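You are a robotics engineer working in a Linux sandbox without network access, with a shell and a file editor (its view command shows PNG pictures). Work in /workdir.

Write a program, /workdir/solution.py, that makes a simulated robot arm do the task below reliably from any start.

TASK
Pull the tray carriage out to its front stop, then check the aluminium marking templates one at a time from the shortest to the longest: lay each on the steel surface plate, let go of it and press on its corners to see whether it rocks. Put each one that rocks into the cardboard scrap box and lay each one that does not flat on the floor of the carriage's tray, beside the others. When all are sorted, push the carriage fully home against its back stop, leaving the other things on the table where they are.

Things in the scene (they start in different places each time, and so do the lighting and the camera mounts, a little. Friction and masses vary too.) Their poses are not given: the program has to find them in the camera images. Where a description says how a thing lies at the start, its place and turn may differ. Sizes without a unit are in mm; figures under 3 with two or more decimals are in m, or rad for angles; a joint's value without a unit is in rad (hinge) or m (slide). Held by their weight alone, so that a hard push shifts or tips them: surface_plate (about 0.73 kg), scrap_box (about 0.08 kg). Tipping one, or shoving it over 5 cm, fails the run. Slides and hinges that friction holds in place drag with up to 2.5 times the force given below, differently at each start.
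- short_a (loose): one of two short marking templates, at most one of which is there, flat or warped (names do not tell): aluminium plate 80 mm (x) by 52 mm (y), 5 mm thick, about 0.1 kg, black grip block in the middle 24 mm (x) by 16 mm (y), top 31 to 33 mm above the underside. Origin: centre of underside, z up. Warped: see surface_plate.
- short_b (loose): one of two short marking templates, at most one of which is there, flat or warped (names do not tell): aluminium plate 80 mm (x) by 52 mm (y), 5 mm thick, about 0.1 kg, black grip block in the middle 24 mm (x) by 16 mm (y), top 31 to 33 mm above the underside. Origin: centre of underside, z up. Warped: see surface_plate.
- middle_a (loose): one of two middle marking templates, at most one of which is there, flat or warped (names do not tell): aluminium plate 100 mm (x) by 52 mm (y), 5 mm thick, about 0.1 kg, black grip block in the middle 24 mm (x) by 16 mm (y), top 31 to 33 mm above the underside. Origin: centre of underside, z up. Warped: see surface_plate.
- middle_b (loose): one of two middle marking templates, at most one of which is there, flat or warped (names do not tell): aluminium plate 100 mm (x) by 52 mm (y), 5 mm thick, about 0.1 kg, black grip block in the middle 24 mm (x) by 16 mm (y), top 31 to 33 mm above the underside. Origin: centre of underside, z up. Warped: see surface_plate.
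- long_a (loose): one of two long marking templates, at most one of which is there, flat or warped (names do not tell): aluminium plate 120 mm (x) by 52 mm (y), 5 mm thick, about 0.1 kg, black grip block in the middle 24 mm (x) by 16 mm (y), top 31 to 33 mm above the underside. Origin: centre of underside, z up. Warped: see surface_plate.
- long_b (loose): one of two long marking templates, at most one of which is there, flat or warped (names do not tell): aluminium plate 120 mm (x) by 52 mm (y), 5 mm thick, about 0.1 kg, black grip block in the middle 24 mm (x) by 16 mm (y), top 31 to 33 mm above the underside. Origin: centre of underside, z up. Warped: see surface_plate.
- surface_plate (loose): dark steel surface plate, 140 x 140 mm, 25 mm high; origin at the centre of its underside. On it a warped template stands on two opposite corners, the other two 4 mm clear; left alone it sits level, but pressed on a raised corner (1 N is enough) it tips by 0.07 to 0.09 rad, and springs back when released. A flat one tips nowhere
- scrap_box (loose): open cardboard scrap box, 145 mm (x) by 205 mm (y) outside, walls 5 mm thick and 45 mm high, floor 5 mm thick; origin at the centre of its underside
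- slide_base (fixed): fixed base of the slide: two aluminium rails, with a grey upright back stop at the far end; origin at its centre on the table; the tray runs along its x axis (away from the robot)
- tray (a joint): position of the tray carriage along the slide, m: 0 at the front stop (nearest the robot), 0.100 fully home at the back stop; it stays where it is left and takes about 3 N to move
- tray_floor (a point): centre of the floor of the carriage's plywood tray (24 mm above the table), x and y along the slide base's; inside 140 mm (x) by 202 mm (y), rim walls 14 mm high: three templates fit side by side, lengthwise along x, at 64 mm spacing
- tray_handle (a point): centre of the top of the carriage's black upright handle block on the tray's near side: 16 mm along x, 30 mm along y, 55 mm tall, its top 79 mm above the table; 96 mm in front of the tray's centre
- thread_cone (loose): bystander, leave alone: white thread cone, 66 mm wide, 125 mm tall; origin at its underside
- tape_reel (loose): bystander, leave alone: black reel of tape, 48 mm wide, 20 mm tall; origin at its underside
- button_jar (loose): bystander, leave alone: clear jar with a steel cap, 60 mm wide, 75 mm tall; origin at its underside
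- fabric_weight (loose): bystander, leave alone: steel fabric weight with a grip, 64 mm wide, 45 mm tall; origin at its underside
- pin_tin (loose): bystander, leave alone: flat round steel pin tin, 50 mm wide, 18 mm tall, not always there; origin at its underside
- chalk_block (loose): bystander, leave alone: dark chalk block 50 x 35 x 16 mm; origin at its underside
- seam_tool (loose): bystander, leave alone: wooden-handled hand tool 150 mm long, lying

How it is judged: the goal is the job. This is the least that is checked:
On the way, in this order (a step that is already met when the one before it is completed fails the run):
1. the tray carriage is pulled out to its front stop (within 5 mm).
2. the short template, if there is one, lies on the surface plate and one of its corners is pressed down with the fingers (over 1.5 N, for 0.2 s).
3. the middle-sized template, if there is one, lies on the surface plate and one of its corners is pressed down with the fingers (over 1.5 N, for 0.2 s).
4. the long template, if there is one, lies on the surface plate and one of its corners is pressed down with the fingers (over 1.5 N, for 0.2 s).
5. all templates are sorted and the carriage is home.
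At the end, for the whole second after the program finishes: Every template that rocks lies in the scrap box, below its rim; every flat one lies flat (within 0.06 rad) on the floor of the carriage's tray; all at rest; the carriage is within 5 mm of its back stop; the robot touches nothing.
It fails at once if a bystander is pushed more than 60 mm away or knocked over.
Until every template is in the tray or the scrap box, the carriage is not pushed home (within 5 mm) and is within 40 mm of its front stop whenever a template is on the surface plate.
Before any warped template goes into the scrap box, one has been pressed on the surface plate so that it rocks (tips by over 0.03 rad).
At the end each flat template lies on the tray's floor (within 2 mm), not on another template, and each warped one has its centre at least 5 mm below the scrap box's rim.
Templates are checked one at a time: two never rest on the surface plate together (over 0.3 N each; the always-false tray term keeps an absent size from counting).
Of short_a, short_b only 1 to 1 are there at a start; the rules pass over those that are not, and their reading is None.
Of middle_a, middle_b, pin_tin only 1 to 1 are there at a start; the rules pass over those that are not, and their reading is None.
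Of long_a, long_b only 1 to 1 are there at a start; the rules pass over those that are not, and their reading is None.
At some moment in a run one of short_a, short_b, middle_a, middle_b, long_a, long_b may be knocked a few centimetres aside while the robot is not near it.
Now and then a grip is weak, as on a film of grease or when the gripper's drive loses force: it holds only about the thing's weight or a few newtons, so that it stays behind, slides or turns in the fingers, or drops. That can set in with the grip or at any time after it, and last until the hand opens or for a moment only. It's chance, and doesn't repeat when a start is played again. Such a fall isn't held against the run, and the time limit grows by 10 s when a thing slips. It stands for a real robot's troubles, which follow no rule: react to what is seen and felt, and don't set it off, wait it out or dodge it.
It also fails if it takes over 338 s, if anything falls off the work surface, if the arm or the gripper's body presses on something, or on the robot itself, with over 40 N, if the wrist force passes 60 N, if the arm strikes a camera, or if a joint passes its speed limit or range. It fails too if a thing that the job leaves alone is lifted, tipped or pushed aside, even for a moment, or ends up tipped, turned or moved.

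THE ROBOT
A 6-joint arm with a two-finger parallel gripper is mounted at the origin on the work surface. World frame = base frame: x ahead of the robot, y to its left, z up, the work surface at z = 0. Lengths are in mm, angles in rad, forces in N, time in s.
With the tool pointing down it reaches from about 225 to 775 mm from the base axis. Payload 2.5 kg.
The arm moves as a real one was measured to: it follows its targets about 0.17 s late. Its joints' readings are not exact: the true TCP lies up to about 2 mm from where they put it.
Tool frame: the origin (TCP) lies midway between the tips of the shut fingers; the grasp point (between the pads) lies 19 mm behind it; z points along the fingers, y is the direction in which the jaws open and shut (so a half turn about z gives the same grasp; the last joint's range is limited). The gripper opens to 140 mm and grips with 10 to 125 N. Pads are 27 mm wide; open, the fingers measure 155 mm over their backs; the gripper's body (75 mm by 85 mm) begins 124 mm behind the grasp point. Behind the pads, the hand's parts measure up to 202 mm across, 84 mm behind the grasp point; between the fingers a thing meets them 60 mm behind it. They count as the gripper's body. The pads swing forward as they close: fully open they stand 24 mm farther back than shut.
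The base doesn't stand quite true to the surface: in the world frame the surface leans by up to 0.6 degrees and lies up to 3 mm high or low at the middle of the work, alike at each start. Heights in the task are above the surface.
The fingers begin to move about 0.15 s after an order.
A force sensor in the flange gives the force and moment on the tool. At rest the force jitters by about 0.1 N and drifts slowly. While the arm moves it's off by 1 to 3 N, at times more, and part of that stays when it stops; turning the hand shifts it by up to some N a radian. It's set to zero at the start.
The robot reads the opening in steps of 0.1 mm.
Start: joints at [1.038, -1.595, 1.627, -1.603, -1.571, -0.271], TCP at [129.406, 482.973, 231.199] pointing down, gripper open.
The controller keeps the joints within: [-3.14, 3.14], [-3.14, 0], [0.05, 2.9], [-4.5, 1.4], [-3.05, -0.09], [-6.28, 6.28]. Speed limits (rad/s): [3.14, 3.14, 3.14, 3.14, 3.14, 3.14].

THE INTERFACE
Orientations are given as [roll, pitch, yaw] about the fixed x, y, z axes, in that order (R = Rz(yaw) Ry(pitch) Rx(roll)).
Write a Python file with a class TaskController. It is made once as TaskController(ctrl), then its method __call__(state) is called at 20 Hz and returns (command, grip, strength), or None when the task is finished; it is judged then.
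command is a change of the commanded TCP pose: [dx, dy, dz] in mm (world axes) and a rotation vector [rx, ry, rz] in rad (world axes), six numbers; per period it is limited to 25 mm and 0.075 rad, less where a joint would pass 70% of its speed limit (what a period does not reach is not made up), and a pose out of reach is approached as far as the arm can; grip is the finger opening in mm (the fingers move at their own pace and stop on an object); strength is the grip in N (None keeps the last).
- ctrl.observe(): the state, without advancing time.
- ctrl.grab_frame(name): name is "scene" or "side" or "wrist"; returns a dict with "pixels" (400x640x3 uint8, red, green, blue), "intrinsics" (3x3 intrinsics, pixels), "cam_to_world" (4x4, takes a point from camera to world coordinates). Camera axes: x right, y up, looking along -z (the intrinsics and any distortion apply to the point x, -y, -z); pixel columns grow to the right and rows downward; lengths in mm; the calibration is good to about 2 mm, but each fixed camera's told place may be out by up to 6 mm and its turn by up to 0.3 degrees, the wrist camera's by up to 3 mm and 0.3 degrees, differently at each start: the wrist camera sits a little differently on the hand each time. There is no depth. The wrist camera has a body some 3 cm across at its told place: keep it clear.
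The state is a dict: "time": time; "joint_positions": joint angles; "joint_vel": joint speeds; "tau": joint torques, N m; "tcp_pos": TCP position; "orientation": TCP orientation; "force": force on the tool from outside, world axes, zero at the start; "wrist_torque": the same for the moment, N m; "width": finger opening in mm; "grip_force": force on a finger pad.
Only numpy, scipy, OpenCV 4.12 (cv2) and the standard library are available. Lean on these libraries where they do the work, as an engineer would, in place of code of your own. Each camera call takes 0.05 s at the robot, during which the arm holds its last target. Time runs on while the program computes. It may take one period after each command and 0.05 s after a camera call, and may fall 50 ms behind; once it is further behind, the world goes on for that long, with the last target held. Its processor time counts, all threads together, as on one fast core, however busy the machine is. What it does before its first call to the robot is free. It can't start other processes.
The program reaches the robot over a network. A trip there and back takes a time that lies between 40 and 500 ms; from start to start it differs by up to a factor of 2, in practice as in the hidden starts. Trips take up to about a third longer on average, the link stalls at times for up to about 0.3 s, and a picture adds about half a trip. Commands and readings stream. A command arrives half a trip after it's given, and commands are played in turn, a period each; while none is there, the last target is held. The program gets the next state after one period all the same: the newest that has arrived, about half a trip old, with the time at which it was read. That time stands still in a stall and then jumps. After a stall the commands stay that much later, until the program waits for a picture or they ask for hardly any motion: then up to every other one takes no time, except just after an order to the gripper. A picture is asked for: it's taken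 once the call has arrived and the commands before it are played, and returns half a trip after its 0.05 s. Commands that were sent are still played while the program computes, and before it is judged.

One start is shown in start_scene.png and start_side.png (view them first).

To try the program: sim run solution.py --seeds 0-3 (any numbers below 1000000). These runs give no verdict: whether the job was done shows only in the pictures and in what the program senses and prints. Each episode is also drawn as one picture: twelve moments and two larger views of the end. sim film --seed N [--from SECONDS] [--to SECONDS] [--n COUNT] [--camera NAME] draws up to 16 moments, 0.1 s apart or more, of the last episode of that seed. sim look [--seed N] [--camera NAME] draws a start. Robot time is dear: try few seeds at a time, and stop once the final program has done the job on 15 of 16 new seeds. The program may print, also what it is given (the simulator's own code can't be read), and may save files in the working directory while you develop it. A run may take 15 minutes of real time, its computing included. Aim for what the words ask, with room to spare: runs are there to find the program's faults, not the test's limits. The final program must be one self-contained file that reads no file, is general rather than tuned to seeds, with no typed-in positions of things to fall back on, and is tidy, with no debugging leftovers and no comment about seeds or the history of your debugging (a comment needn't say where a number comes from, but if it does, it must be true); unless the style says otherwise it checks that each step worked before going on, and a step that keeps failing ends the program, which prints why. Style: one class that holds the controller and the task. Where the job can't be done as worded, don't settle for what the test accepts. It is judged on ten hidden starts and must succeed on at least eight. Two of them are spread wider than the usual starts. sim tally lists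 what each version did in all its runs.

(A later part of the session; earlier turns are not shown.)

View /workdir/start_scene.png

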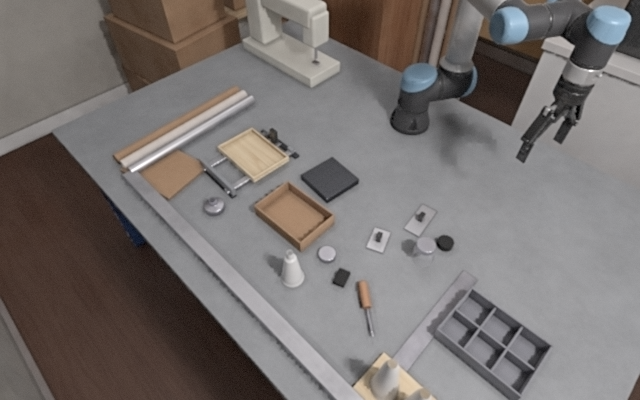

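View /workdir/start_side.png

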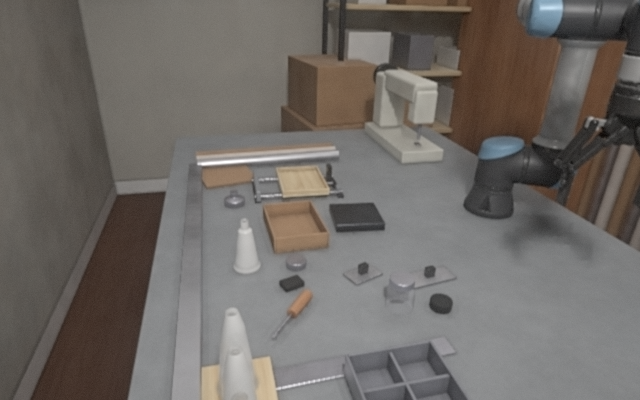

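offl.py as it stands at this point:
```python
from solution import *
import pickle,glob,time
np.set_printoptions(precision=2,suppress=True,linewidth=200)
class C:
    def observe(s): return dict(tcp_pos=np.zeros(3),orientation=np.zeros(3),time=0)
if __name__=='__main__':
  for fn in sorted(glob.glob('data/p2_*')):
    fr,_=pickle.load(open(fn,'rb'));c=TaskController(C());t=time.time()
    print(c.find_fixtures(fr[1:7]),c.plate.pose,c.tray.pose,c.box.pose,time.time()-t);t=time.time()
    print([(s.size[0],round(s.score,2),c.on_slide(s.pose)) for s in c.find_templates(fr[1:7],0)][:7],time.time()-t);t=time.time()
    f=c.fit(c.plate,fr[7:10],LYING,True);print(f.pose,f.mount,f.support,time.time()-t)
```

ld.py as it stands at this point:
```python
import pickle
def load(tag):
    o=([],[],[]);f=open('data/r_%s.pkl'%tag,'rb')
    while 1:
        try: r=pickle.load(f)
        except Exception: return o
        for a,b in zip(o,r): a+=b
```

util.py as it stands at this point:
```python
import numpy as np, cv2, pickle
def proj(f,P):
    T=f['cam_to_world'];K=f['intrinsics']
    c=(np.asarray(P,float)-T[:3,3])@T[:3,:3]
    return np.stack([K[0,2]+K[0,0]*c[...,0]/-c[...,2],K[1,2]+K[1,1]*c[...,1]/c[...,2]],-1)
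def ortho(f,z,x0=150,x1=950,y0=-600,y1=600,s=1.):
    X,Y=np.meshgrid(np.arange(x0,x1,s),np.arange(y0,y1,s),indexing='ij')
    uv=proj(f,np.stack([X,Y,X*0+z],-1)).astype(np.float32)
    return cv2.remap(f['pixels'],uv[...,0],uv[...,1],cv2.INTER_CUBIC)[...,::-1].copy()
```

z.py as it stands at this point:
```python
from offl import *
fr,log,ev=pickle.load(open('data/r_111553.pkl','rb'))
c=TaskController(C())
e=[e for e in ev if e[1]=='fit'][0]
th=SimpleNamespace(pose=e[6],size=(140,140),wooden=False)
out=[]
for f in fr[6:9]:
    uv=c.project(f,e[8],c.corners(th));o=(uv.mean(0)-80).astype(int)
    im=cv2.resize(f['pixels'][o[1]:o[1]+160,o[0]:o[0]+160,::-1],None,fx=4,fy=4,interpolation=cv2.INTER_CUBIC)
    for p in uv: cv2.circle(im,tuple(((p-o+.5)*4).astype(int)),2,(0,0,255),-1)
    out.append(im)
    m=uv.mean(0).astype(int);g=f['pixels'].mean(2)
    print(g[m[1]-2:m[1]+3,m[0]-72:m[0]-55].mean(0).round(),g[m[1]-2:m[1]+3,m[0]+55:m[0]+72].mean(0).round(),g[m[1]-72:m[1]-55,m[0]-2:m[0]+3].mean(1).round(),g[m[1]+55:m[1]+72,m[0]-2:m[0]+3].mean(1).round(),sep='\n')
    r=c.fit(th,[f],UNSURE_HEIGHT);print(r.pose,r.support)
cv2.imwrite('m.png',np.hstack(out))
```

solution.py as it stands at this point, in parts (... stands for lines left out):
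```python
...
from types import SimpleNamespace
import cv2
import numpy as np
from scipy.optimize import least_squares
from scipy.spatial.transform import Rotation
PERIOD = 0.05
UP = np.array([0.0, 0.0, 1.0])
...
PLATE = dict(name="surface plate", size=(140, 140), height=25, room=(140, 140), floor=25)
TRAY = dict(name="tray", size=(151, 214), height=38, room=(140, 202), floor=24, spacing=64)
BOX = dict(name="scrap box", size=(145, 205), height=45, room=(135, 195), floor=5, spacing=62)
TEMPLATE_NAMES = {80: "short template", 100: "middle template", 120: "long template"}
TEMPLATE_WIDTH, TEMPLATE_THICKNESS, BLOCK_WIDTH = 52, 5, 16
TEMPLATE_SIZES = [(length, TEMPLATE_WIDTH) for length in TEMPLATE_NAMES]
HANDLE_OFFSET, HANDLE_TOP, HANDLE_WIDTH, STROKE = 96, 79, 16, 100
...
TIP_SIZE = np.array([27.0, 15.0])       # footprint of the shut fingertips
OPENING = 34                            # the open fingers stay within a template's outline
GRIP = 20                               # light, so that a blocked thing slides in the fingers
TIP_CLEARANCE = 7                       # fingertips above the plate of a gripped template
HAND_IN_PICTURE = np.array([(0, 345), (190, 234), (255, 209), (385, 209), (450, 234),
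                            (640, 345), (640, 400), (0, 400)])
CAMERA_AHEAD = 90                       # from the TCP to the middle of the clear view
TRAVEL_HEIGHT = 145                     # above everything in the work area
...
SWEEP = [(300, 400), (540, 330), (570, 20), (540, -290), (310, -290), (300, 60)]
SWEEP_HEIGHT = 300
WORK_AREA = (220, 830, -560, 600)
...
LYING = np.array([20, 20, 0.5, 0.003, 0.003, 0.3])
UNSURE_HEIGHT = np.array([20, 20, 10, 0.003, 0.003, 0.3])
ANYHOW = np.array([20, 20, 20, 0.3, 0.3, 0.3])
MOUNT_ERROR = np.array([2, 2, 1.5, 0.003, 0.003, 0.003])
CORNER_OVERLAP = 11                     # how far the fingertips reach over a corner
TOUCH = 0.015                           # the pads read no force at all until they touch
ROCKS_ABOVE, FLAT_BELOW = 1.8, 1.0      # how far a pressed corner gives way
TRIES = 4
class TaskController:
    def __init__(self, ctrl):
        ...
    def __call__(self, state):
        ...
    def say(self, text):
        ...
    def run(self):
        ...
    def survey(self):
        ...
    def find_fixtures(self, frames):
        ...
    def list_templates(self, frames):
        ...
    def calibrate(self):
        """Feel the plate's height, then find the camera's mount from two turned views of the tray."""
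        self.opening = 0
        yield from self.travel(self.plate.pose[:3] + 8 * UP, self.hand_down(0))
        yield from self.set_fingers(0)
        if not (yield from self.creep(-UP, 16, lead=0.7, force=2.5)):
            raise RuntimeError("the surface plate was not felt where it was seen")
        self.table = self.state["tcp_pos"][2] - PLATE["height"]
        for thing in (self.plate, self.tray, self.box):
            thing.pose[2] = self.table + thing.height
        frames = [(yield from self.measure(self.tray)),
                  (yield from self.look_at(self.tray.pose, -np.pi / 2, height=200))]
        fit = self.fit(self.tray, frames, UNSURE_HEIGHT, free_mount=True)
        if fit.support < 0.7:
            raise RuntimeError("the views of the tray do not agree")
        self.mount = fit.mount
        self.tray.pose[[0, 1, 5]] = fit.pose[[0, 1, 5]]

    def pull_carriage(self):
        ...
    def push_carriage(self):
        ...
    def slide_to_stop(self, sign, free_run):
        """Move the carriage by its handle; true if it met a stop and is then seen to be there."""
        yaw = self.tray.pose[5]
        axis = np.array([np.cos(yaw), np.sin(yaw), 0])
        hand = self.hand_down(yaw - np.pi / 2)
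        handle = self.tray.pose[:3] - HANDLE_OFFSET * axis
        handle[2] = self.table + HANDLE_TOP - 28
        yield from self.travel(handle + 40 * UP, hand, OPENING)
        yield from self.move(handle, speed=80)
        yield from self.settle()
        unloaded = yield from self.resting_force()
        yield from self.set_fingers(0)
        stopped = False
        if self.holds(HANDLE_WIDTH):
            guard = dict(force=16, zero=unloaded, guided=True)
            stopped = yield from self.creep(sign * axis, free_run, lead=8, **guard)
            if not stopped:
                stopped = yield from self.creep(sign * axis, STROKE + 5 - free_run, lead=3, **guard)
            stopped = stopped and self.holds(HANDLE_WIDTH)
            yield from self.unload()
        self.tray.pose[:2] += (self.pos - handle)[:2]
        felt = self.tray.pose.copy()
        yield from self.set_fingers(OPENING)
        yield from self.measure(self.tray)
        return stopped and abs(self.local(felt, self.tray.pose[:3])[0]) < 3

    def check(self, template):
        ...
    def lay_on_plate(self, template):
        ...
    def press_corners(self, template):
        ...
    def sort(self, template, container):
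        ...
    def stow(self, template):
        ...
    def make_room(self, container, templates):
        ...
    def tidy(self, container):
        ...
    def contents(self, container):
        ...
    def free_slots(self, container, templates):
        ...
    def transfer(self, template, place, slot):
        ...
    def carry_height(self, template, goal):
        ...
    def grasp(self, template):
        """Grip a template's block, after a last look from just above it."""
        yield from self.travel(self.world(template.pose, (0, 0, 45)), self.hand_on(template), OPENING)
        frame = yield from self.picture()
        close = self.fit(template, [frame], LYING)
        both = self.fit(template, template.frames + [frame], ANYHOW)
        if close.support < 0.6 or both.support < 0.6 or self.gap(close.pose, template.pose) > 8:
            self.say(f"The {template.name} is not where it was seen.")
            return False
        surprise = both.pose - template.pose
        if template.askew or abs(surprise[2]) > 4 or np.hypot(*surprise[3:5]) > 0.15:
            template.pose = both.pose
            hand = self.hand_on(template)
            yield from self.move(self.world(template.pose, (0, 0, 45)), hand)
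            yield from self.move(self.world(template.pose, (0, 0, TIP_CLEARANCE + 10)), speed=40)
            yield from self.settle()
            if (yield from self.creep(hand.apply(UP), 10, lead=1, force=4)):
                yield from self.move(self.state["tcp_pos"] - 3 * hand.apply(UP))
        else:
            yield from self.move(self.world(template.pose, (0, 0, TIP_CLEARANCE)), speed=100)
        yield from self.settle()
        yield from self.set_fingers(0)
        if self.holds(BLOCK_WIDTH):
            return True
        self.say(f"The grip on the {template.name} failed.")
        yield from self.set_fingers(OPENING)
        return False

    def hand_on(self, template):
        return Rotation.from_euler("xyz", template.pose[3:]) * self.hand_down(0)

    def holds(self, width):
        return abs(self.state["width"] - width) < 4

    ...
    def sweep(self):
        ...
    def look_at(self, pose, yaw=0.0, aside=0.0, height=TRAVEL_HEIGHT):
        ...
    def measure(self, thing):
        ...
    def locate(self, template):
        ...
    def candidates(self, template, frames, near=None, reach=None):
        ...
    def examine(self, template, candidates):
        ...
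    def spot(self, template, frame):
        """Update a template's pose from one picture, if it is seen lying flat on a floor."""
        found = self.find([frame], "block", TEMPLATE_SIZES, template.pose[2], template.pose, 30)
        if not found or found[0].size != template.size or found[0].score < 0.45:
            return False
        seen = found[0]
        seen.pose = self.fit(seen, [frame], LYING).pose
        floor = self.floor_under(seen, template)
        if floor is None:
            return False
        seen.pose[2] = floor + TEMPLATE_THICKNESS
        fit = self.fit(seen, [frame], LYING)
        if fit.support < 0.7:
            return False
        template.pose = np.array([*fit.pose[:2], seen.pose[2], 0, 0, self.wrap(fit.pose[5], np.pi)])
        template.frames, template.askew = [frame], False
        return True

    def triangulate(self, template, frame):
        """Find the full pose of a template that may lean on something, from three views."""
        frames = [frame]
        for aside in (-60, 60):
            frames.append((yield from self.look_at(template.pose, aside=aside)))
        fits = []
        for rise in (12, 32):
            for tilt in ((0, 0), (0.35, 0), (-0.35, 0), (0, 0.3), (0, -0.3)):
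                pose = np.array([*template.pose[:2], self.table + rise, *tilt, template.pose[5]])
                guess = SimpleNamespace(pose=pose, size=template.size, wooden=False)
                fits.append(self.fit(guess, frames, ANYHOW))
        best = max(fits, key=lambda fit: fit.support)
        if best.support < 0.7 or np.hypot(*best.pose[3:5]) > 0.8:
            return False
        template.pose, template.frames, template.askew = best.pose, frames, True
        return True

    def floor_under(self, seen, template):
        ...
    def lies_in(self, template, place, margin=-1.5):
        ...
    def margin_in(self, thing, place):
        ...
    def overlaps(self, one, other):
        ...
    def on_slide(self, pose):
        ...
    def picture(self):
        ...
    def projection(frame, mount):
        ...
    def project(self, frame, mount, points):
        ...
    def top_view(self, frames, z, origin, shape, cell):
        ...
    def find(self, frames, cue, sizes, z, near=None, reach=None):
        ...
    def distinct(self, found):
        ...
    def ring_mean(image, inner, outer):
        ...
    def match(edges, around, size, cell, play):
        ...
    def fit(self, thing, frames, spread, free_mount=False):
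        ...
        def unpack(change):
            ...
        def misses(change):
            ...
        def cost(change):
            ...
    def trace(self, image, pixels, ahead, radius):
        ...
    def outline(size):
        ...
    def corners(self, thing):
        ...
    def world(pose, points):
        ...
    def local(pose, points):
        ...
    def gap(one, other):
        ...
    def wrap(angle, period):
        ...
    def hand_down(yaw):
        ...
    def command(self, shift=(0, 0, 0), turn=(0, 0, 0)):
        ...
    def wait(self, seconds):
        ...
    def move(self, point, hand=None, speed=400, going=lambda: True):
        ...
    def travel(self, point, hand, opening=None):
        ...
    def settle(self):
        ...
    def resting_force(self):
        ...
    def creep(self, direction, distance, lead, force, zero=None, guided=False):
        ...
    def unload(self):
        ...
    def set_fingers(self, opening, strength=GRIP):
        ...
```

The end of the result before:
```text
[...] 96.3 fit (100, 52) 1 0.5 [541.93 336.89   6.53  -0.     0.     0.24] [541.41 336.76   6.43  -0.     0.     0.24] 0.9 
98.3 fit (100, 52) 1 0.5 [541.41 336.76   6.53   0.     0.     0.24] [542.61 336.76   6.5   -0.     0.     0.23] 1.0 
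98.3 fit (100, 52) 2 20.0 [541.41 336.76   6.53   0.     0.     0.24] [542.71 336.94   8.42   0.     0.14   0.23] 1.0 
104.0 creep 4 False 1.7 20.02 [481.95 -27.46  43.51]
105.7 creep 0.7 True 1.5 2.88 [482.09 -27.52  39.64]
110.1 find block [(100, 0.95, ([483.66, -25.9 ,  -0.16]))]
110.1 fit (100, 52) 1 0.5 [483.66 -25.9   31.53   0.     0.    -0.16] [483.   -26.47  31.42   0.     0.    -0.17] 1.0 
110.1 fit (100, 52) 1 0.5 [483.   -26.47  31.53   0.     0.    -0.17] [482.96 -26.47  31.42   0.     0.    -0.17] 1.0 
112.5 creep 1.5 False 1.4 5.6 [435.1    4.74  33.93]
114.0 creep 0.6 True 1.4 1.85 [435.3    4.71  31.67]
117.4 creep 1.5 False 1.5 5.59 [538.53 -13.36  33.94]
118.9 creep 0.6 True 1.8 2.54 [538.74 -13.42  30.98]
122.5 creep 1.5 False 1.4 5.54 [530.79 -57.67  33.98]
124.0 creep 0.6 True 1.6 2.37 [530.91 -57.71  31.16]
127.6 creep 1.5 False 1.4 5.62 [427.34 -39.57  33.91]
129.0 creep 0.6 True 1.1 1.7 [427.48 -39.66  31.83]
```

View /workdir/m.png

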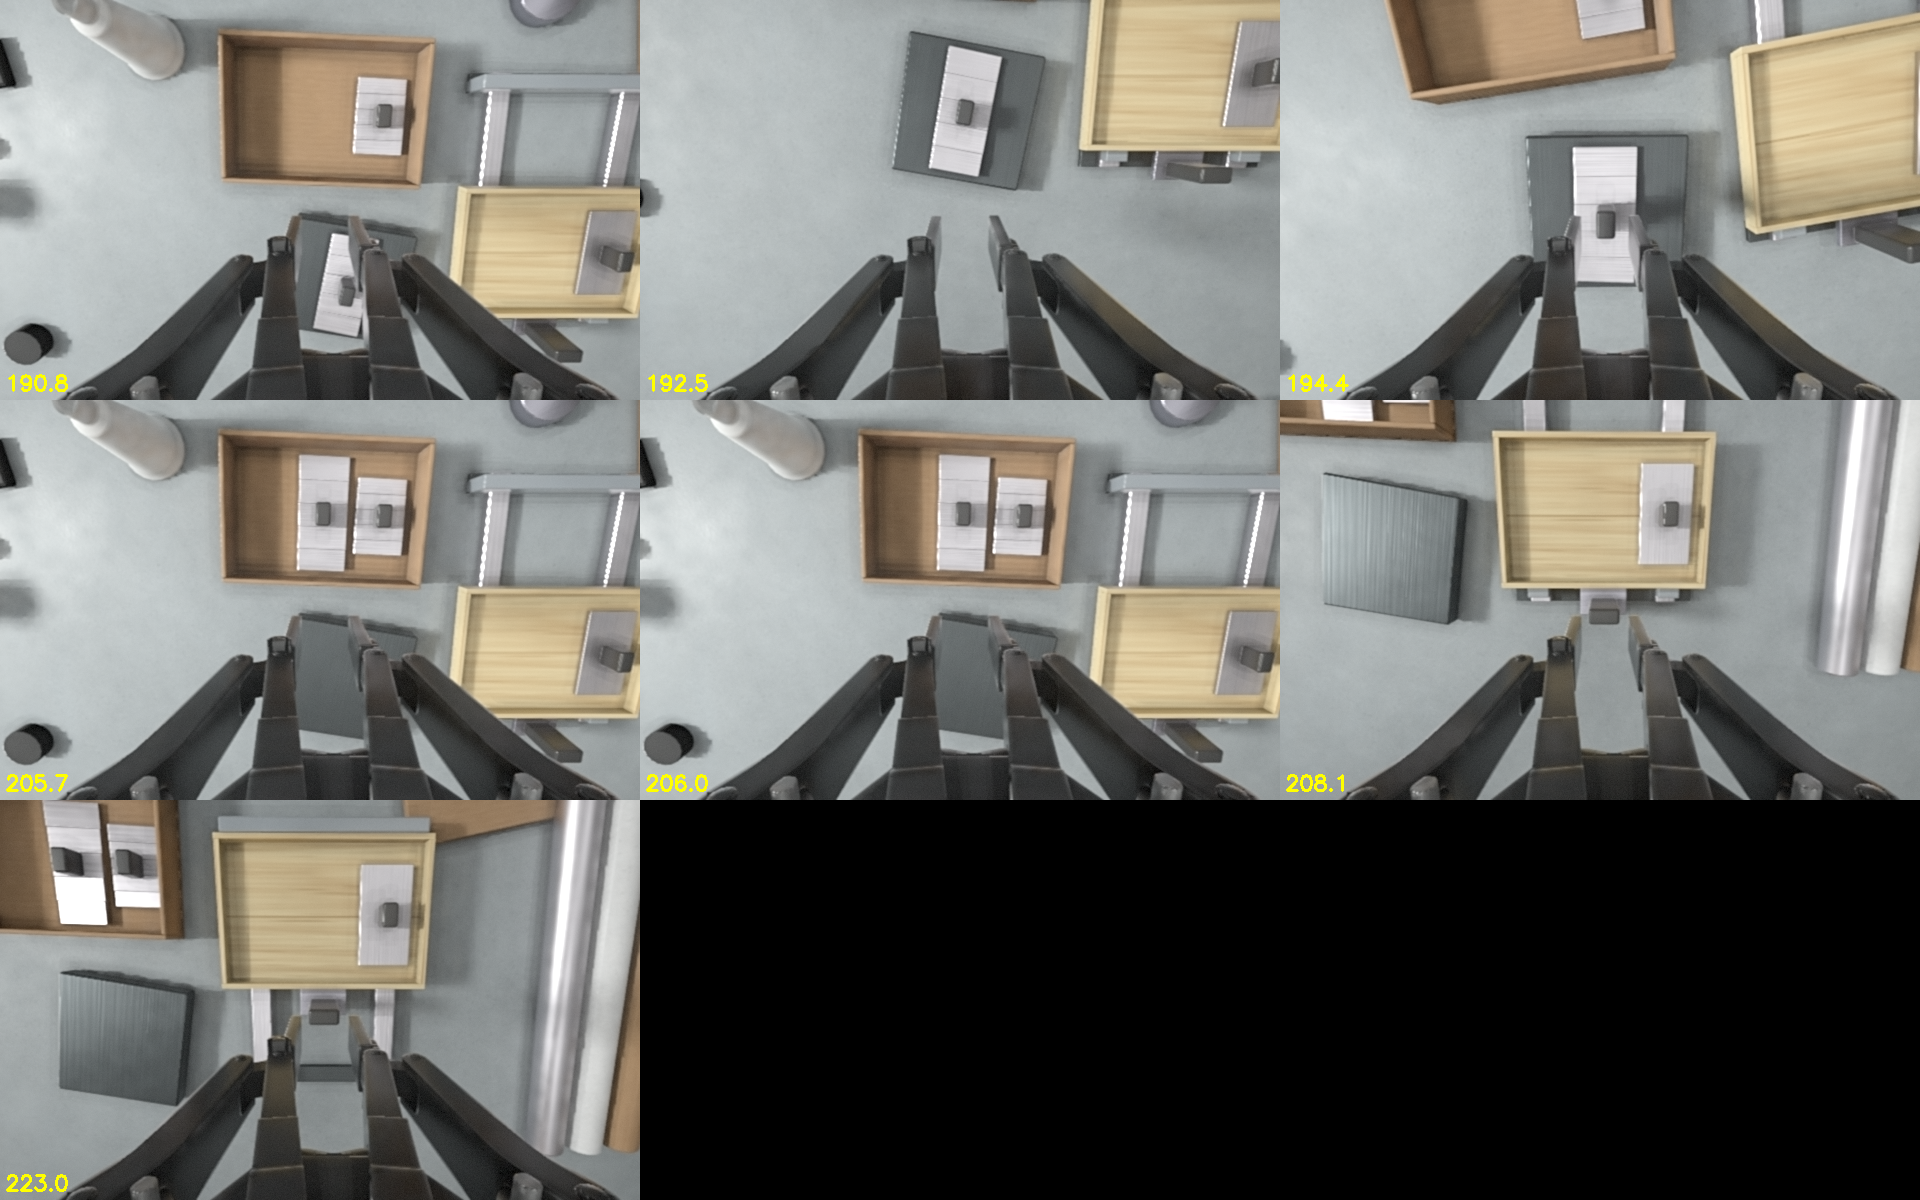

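```bash
cd /workdir; cat > z.py <<'E'
from offl import *
from ld import load
from util import proj
c=TaskController(C())
for tag in (111553,113150,112281,112199,111795,113394):
    fr,log,ev=load(tag);o=[]
    for e in ev:
        if e[1]=='fit' and e[3]==2 and e[2][1]==52:
            i=int(np.argmin([abs(f['t']-e[0]) for f in fr]));c.mount=fr[i]['mount']
            th=SimpleNamespace(pose=e[5],size=e[2],wooden=False)
            r=c.fit(th,fr[i-1:i+1],UNSURE_HEIGHT);o.append((round(r.pose[2]-e[5][2],1),round(r.support,2)))
    print(tag,np.array(o).T)
f=fr[8];st=min((l[0] for l in log),key=lambda s:abs(s['time']-f['t']));print(st['width'])
R=Rotation.from_euler('xyz',st['orientation']);out=[]
for x in (13.5,):
    Z,Y=np.meshgrid(np.arange(-130,10,.2),np.arange(-90,90,.2),indexing='ij')
    P=R.apply(np.stack([Z*0+x,Y,Z],-1).reshape(-1,3))+st['tcp_pos']
    uv=c.project(f,f['mount'],P).reshape(*Z.shape,2).astype(np.float32)
    im=cv2.remap(f['pixels'],uv,None,cv2.INTER_CUBIC)[...,::-1].copy()
    for z in range(-120,10,10): cv2.line(im,(0,(z+130)*5),(900,(z+130)*5),(0,255,0));cv2.putText(im,str(-z),(0,(z+130)*5),0,.5,(0,255,255))
    for y in range(-80,90,10): cv2.line(im,((y+90)*5,0),((y+90)*5,700),(0,160,0));cv2.putText(im,str(y),((y+90)*5,695),0,.4,(0,255,255))
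cv2.imwrite('m.png',im)
E
python3 z.py
```

View /workdir/m.png

```text
111553 [[-4.1  1.2 -0.6  2.6 -1.   2.4]
 [ 1.   1.   1.   1.   1.   1. ]]
113150 [[-0.8  0.1 -4.7 -2.5 -4.1 -0.7]
 [ 1.   1.   1.   1.   1.   1. ]]
112281 [[ 1.5  1.7  3.9 -0.   2.1  2.   2.8]
 [ 1.   1.   1.   1.   1.   1.   1. ]]
112199 [[-3.4  1.6 -1.4  0.6  0.9  2.5]
 [ 1.   1.   1.   1.   1.   1. ]]
111795 [[-0.7  1.6 -0.9  0.  -1.   1.6]
 [ 1.   1.   1.   1.   1.   1. ]]
113394 [[ 1.3   3.9  -1.1   3.8   0.5   3.2 ]
 [ 1.    1.    1.    1.    0.96  1.  ]]
34.056
```

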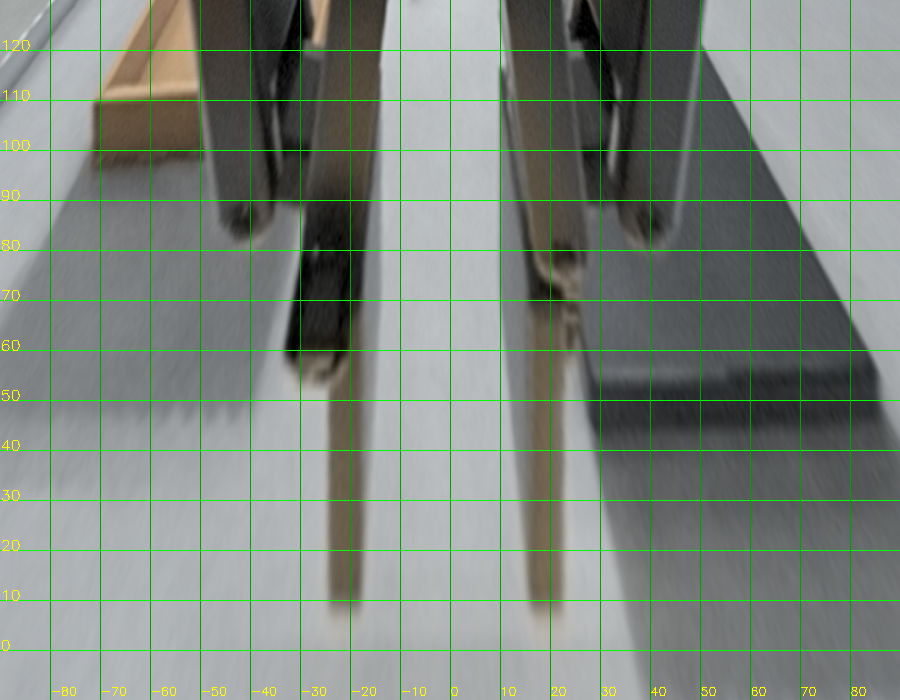

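```bash
cd /workdir; python3 - <<'E'
s=open('solution.py').read()
def cut(a,b,new):
    global s
    i=s.index(a);j=s.index(b,i);s=s[:i]+new+s[j:]
cut('''        yield from self.travel(self.world(template.pose, (0, 0, 45))''',"        yield from self.set_fingers(0)\n        if self.holds(BLOCK",'''        hand = Rotation.from_euler("xyz", template.pose[3:]) * self.hand_down(0)
        yield from self.travel(self.world(template.pose, (0, 0, 45)), hand, OPENING)
        frame = yield from self.picture()
        fit = self.fit(template, [frame], LYING)
        if fit.support < 0.6 or self.gap(fit.pose, template.pose) > 6:
            self.say(f"The {template.name} is not where it was seen.")
            return False
        if template.askew:
            yield from self.move(self.world(template.pose, (0, 0, TIP_CLEARANCE + 10)), speed=40)
            yield from self.settle()
            if (yield from self.creep(hand.apply(UP), 10, lead=1, force=4)):
                yield from self.move(self.state["tcp_pos"] - 3 * hand.apply(UP))
        elif self.fit(template, [template.frame, frame], UNSURE_HEIGHT).pose[2] > template.pose[2] + 7:
            # It lies higher than its floor, so it rests on something.
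            return ((yield from self.triangulate(template, template.frame))
                    and (yield from self.grasp(template)))
        else:
            yield from self.move(self.world(template.pose, (0, 0, TIP_CLEARANCE)), speed=100)
        yield from self.settle()
''')
cut("    def hand_on","    def holds","")
s=s.replace("template.frames, template.askew = [frame], False","template.frame, template.askew = frame, False")
s=s.replace("template.pose, template.frames, template.askew = best.pose, frames, True","template.pose, template.askew = best.pose, True")
open('solution.py','w').write(s)
E
cat > inj.py <<'E'

_Dev=TaskController
class TaskController(_Dev):
    """drops the carried template at set distances before the goal"""
    def transfer(s,t,place,slot):
        s.ntr=getattr(s,'ntr',{});key=(t.name,place.name);n=s.ntr[key]=s.ntr.get(key,0)+1
        goal=s.world(place.pose,(0,slot,0));want=PLAN(s.tag,t.size[0],place.name) if n==1 else None
        k=0
        for step in super().transfer(t,place,slot):
            if want is not None and k==0 and s.holds(16) and s.opening==0 and s.pos[2]>75 and s.gap(s.pos,goal)<want:
                k=1;s.opening=30;s.say('INJECT drop at %s'%np.round(s.pos))
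            yield step
def PLAN(tag,L,place):
    r=np.random.default_rng([tag,L,len(place)])
    if L==100 or (L==80)!=(place=='surface plate') and tag%2 or False: return None
    return r.uniform(50,110) if place=='surface plate' else r.uniform(40,170)
E
cat solution.py devtail.py inj.py > dev.py; sim run dev.py --seeds 2,8,14,20
```

```text
seed 2: ran (118.99 s, 6.62 s of it while the program computed)
  peaks (forces smoothed over 0.04 s; joint_speed as a share of its limit): {'wrist_N': 34.1, 'joint_speed': 0.5}
  printed:
    tag 113470
    [  17.1] Found: short template, long template
    [  42.9] The carriage is at its front stop.
    [  51.0] INJECT drop at [473.  89. 114.]
    [  51.2] The short template slipped from the fingers.
    [  64.0] The short template is not where it was seen.
    [  71.7] Searching for the short template.
    [  98.5] The grip on the short template failed.
    [ 117.6] Stopped: the arm does not reach [521. 582.  56.]
seed 8: ran (189.83 s, 1.64 s of it while the program computed)
  peaks (forces smoothed over 0.04 s; joint_speed as a share of its limit): {'wrist_N': 37.03, 'joint_speed': 0.67}
  printed:
    tag 114845
    [  14.7] Found: short template, long template
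    [  37.3] The carriage is at its front stop.
    [  45.8] INJECT drop at [415. 120. 115.]
    [  46.1] The short template slipped from the fingers.
    [  82.7] The corners of the short template give [0.2 0.1 0.1 0.1] mm.
    [  98.6] The short template lies in the tray.
    [ 136.7] The corners of the long template give [0.7 3.8 0.8 3.7] mm.
    [ 145.3] INJECT drop at [663.  23.  81.]
    [ 145.6] The long template slipped from the fingers.
    [ 172.0] The long template lies in the scrap box.
    [ 188.4] All templates are sorted and the carriage is home.
seed 14: ran (223.53 s, 2.62 s of it while the program computed)
  peaks (forces smoothed over 0.04 s; joint_speed as a share of its limit): {'wrist_N': 33.01, 'joint_speed': 0.69}
  printed:
    tag 113410
    [  13.8] Found: short template, long template
    [  40.9] The carriage is at its front stop.
    [  50.6] INJECT drop at [460.  57. 114.]
    [  50.9] The short template slipped from the fingers.
    [  95.8] The corners of the short template give [0.7 3.4 0.7 3.3] mm.
    [ 104.2] INJECT drop at [575. -33.  80.]
    [ 104.5] The short template slipped from the fingers.
    [ 121.5] The short template lies in the scrap box.
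    [ 127.9] INJECT drop at [485.  66. 114.]
    [ 128.2] The long template slipped from the fingers.
    [ 167.2] The corners of the long template give [0.8 3.6 0.7 3.7] mm.
    [ 176.1] INJECT drop at [661.  -8.  80.]
    [ 176.4] The long template slipped from the fingers.
    [ 205.0] The long template lies in the scrap box.
    [ 222.0] All templates are sorted and the carriage is home.
seed 20: ran (258.84 s, 3.8 s of it while the program computed)
  peaks (forces smoothed over 0.04 s; joint_speed as a share of its limit): {'wrist_N': 32.61, 'joint_speed': 0.69}
  printed:
    tag 112770
    [  11.4] Found: short template, middle template, long template
    [  36.1] The carriage is at its front stop.
    [  45.5] INJECT drop at [483.  -6. 115.]
    [  45.8] The short template slipped from the fingers.
    [  69.5] The corners of the short template give [0.2 0.1 0.2 0.2] mm.
    [  78.1] INJECT drop at [ 491. -164.   81.]
    [  78.4] The short template slipped from the fingers.
    [  81.9] The short template lies in the tray.
    [ 117.6] The corners of the middle template give [0.7 3.6 0.7 3.5] mm.
    [ 135.2] The middle template lies in the scrap box.
    [ 141.7] INJECT drop at [474.  22. 115.]
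    [ 142.0] The long template slipped from the fingers.
    [ 179.5] The corners of the long template give [0.7 3.5 0.8 3.5] mm.
    [ 188.6] INJECT drop at [627.  -6.  81.]
    [ 188.9] The long template slipped from the fingers.
    [ 209.2] The grip on the long template failed.
    [ 240.0] The long template lies in the scrap box.
    [ 257.3] All templates are sorted and the carriage is home.
seed 2 drawn, picture: /workdir/pics/film_27_2.png
seed 8 drawn, picture: /workdir/pics/film_27_8.png
seed 14 drawn, picture: /workdir/pics/film_27_14.png
seed 20 drawn, picture: /workdir/pics/film_27_20.png
4 run
```

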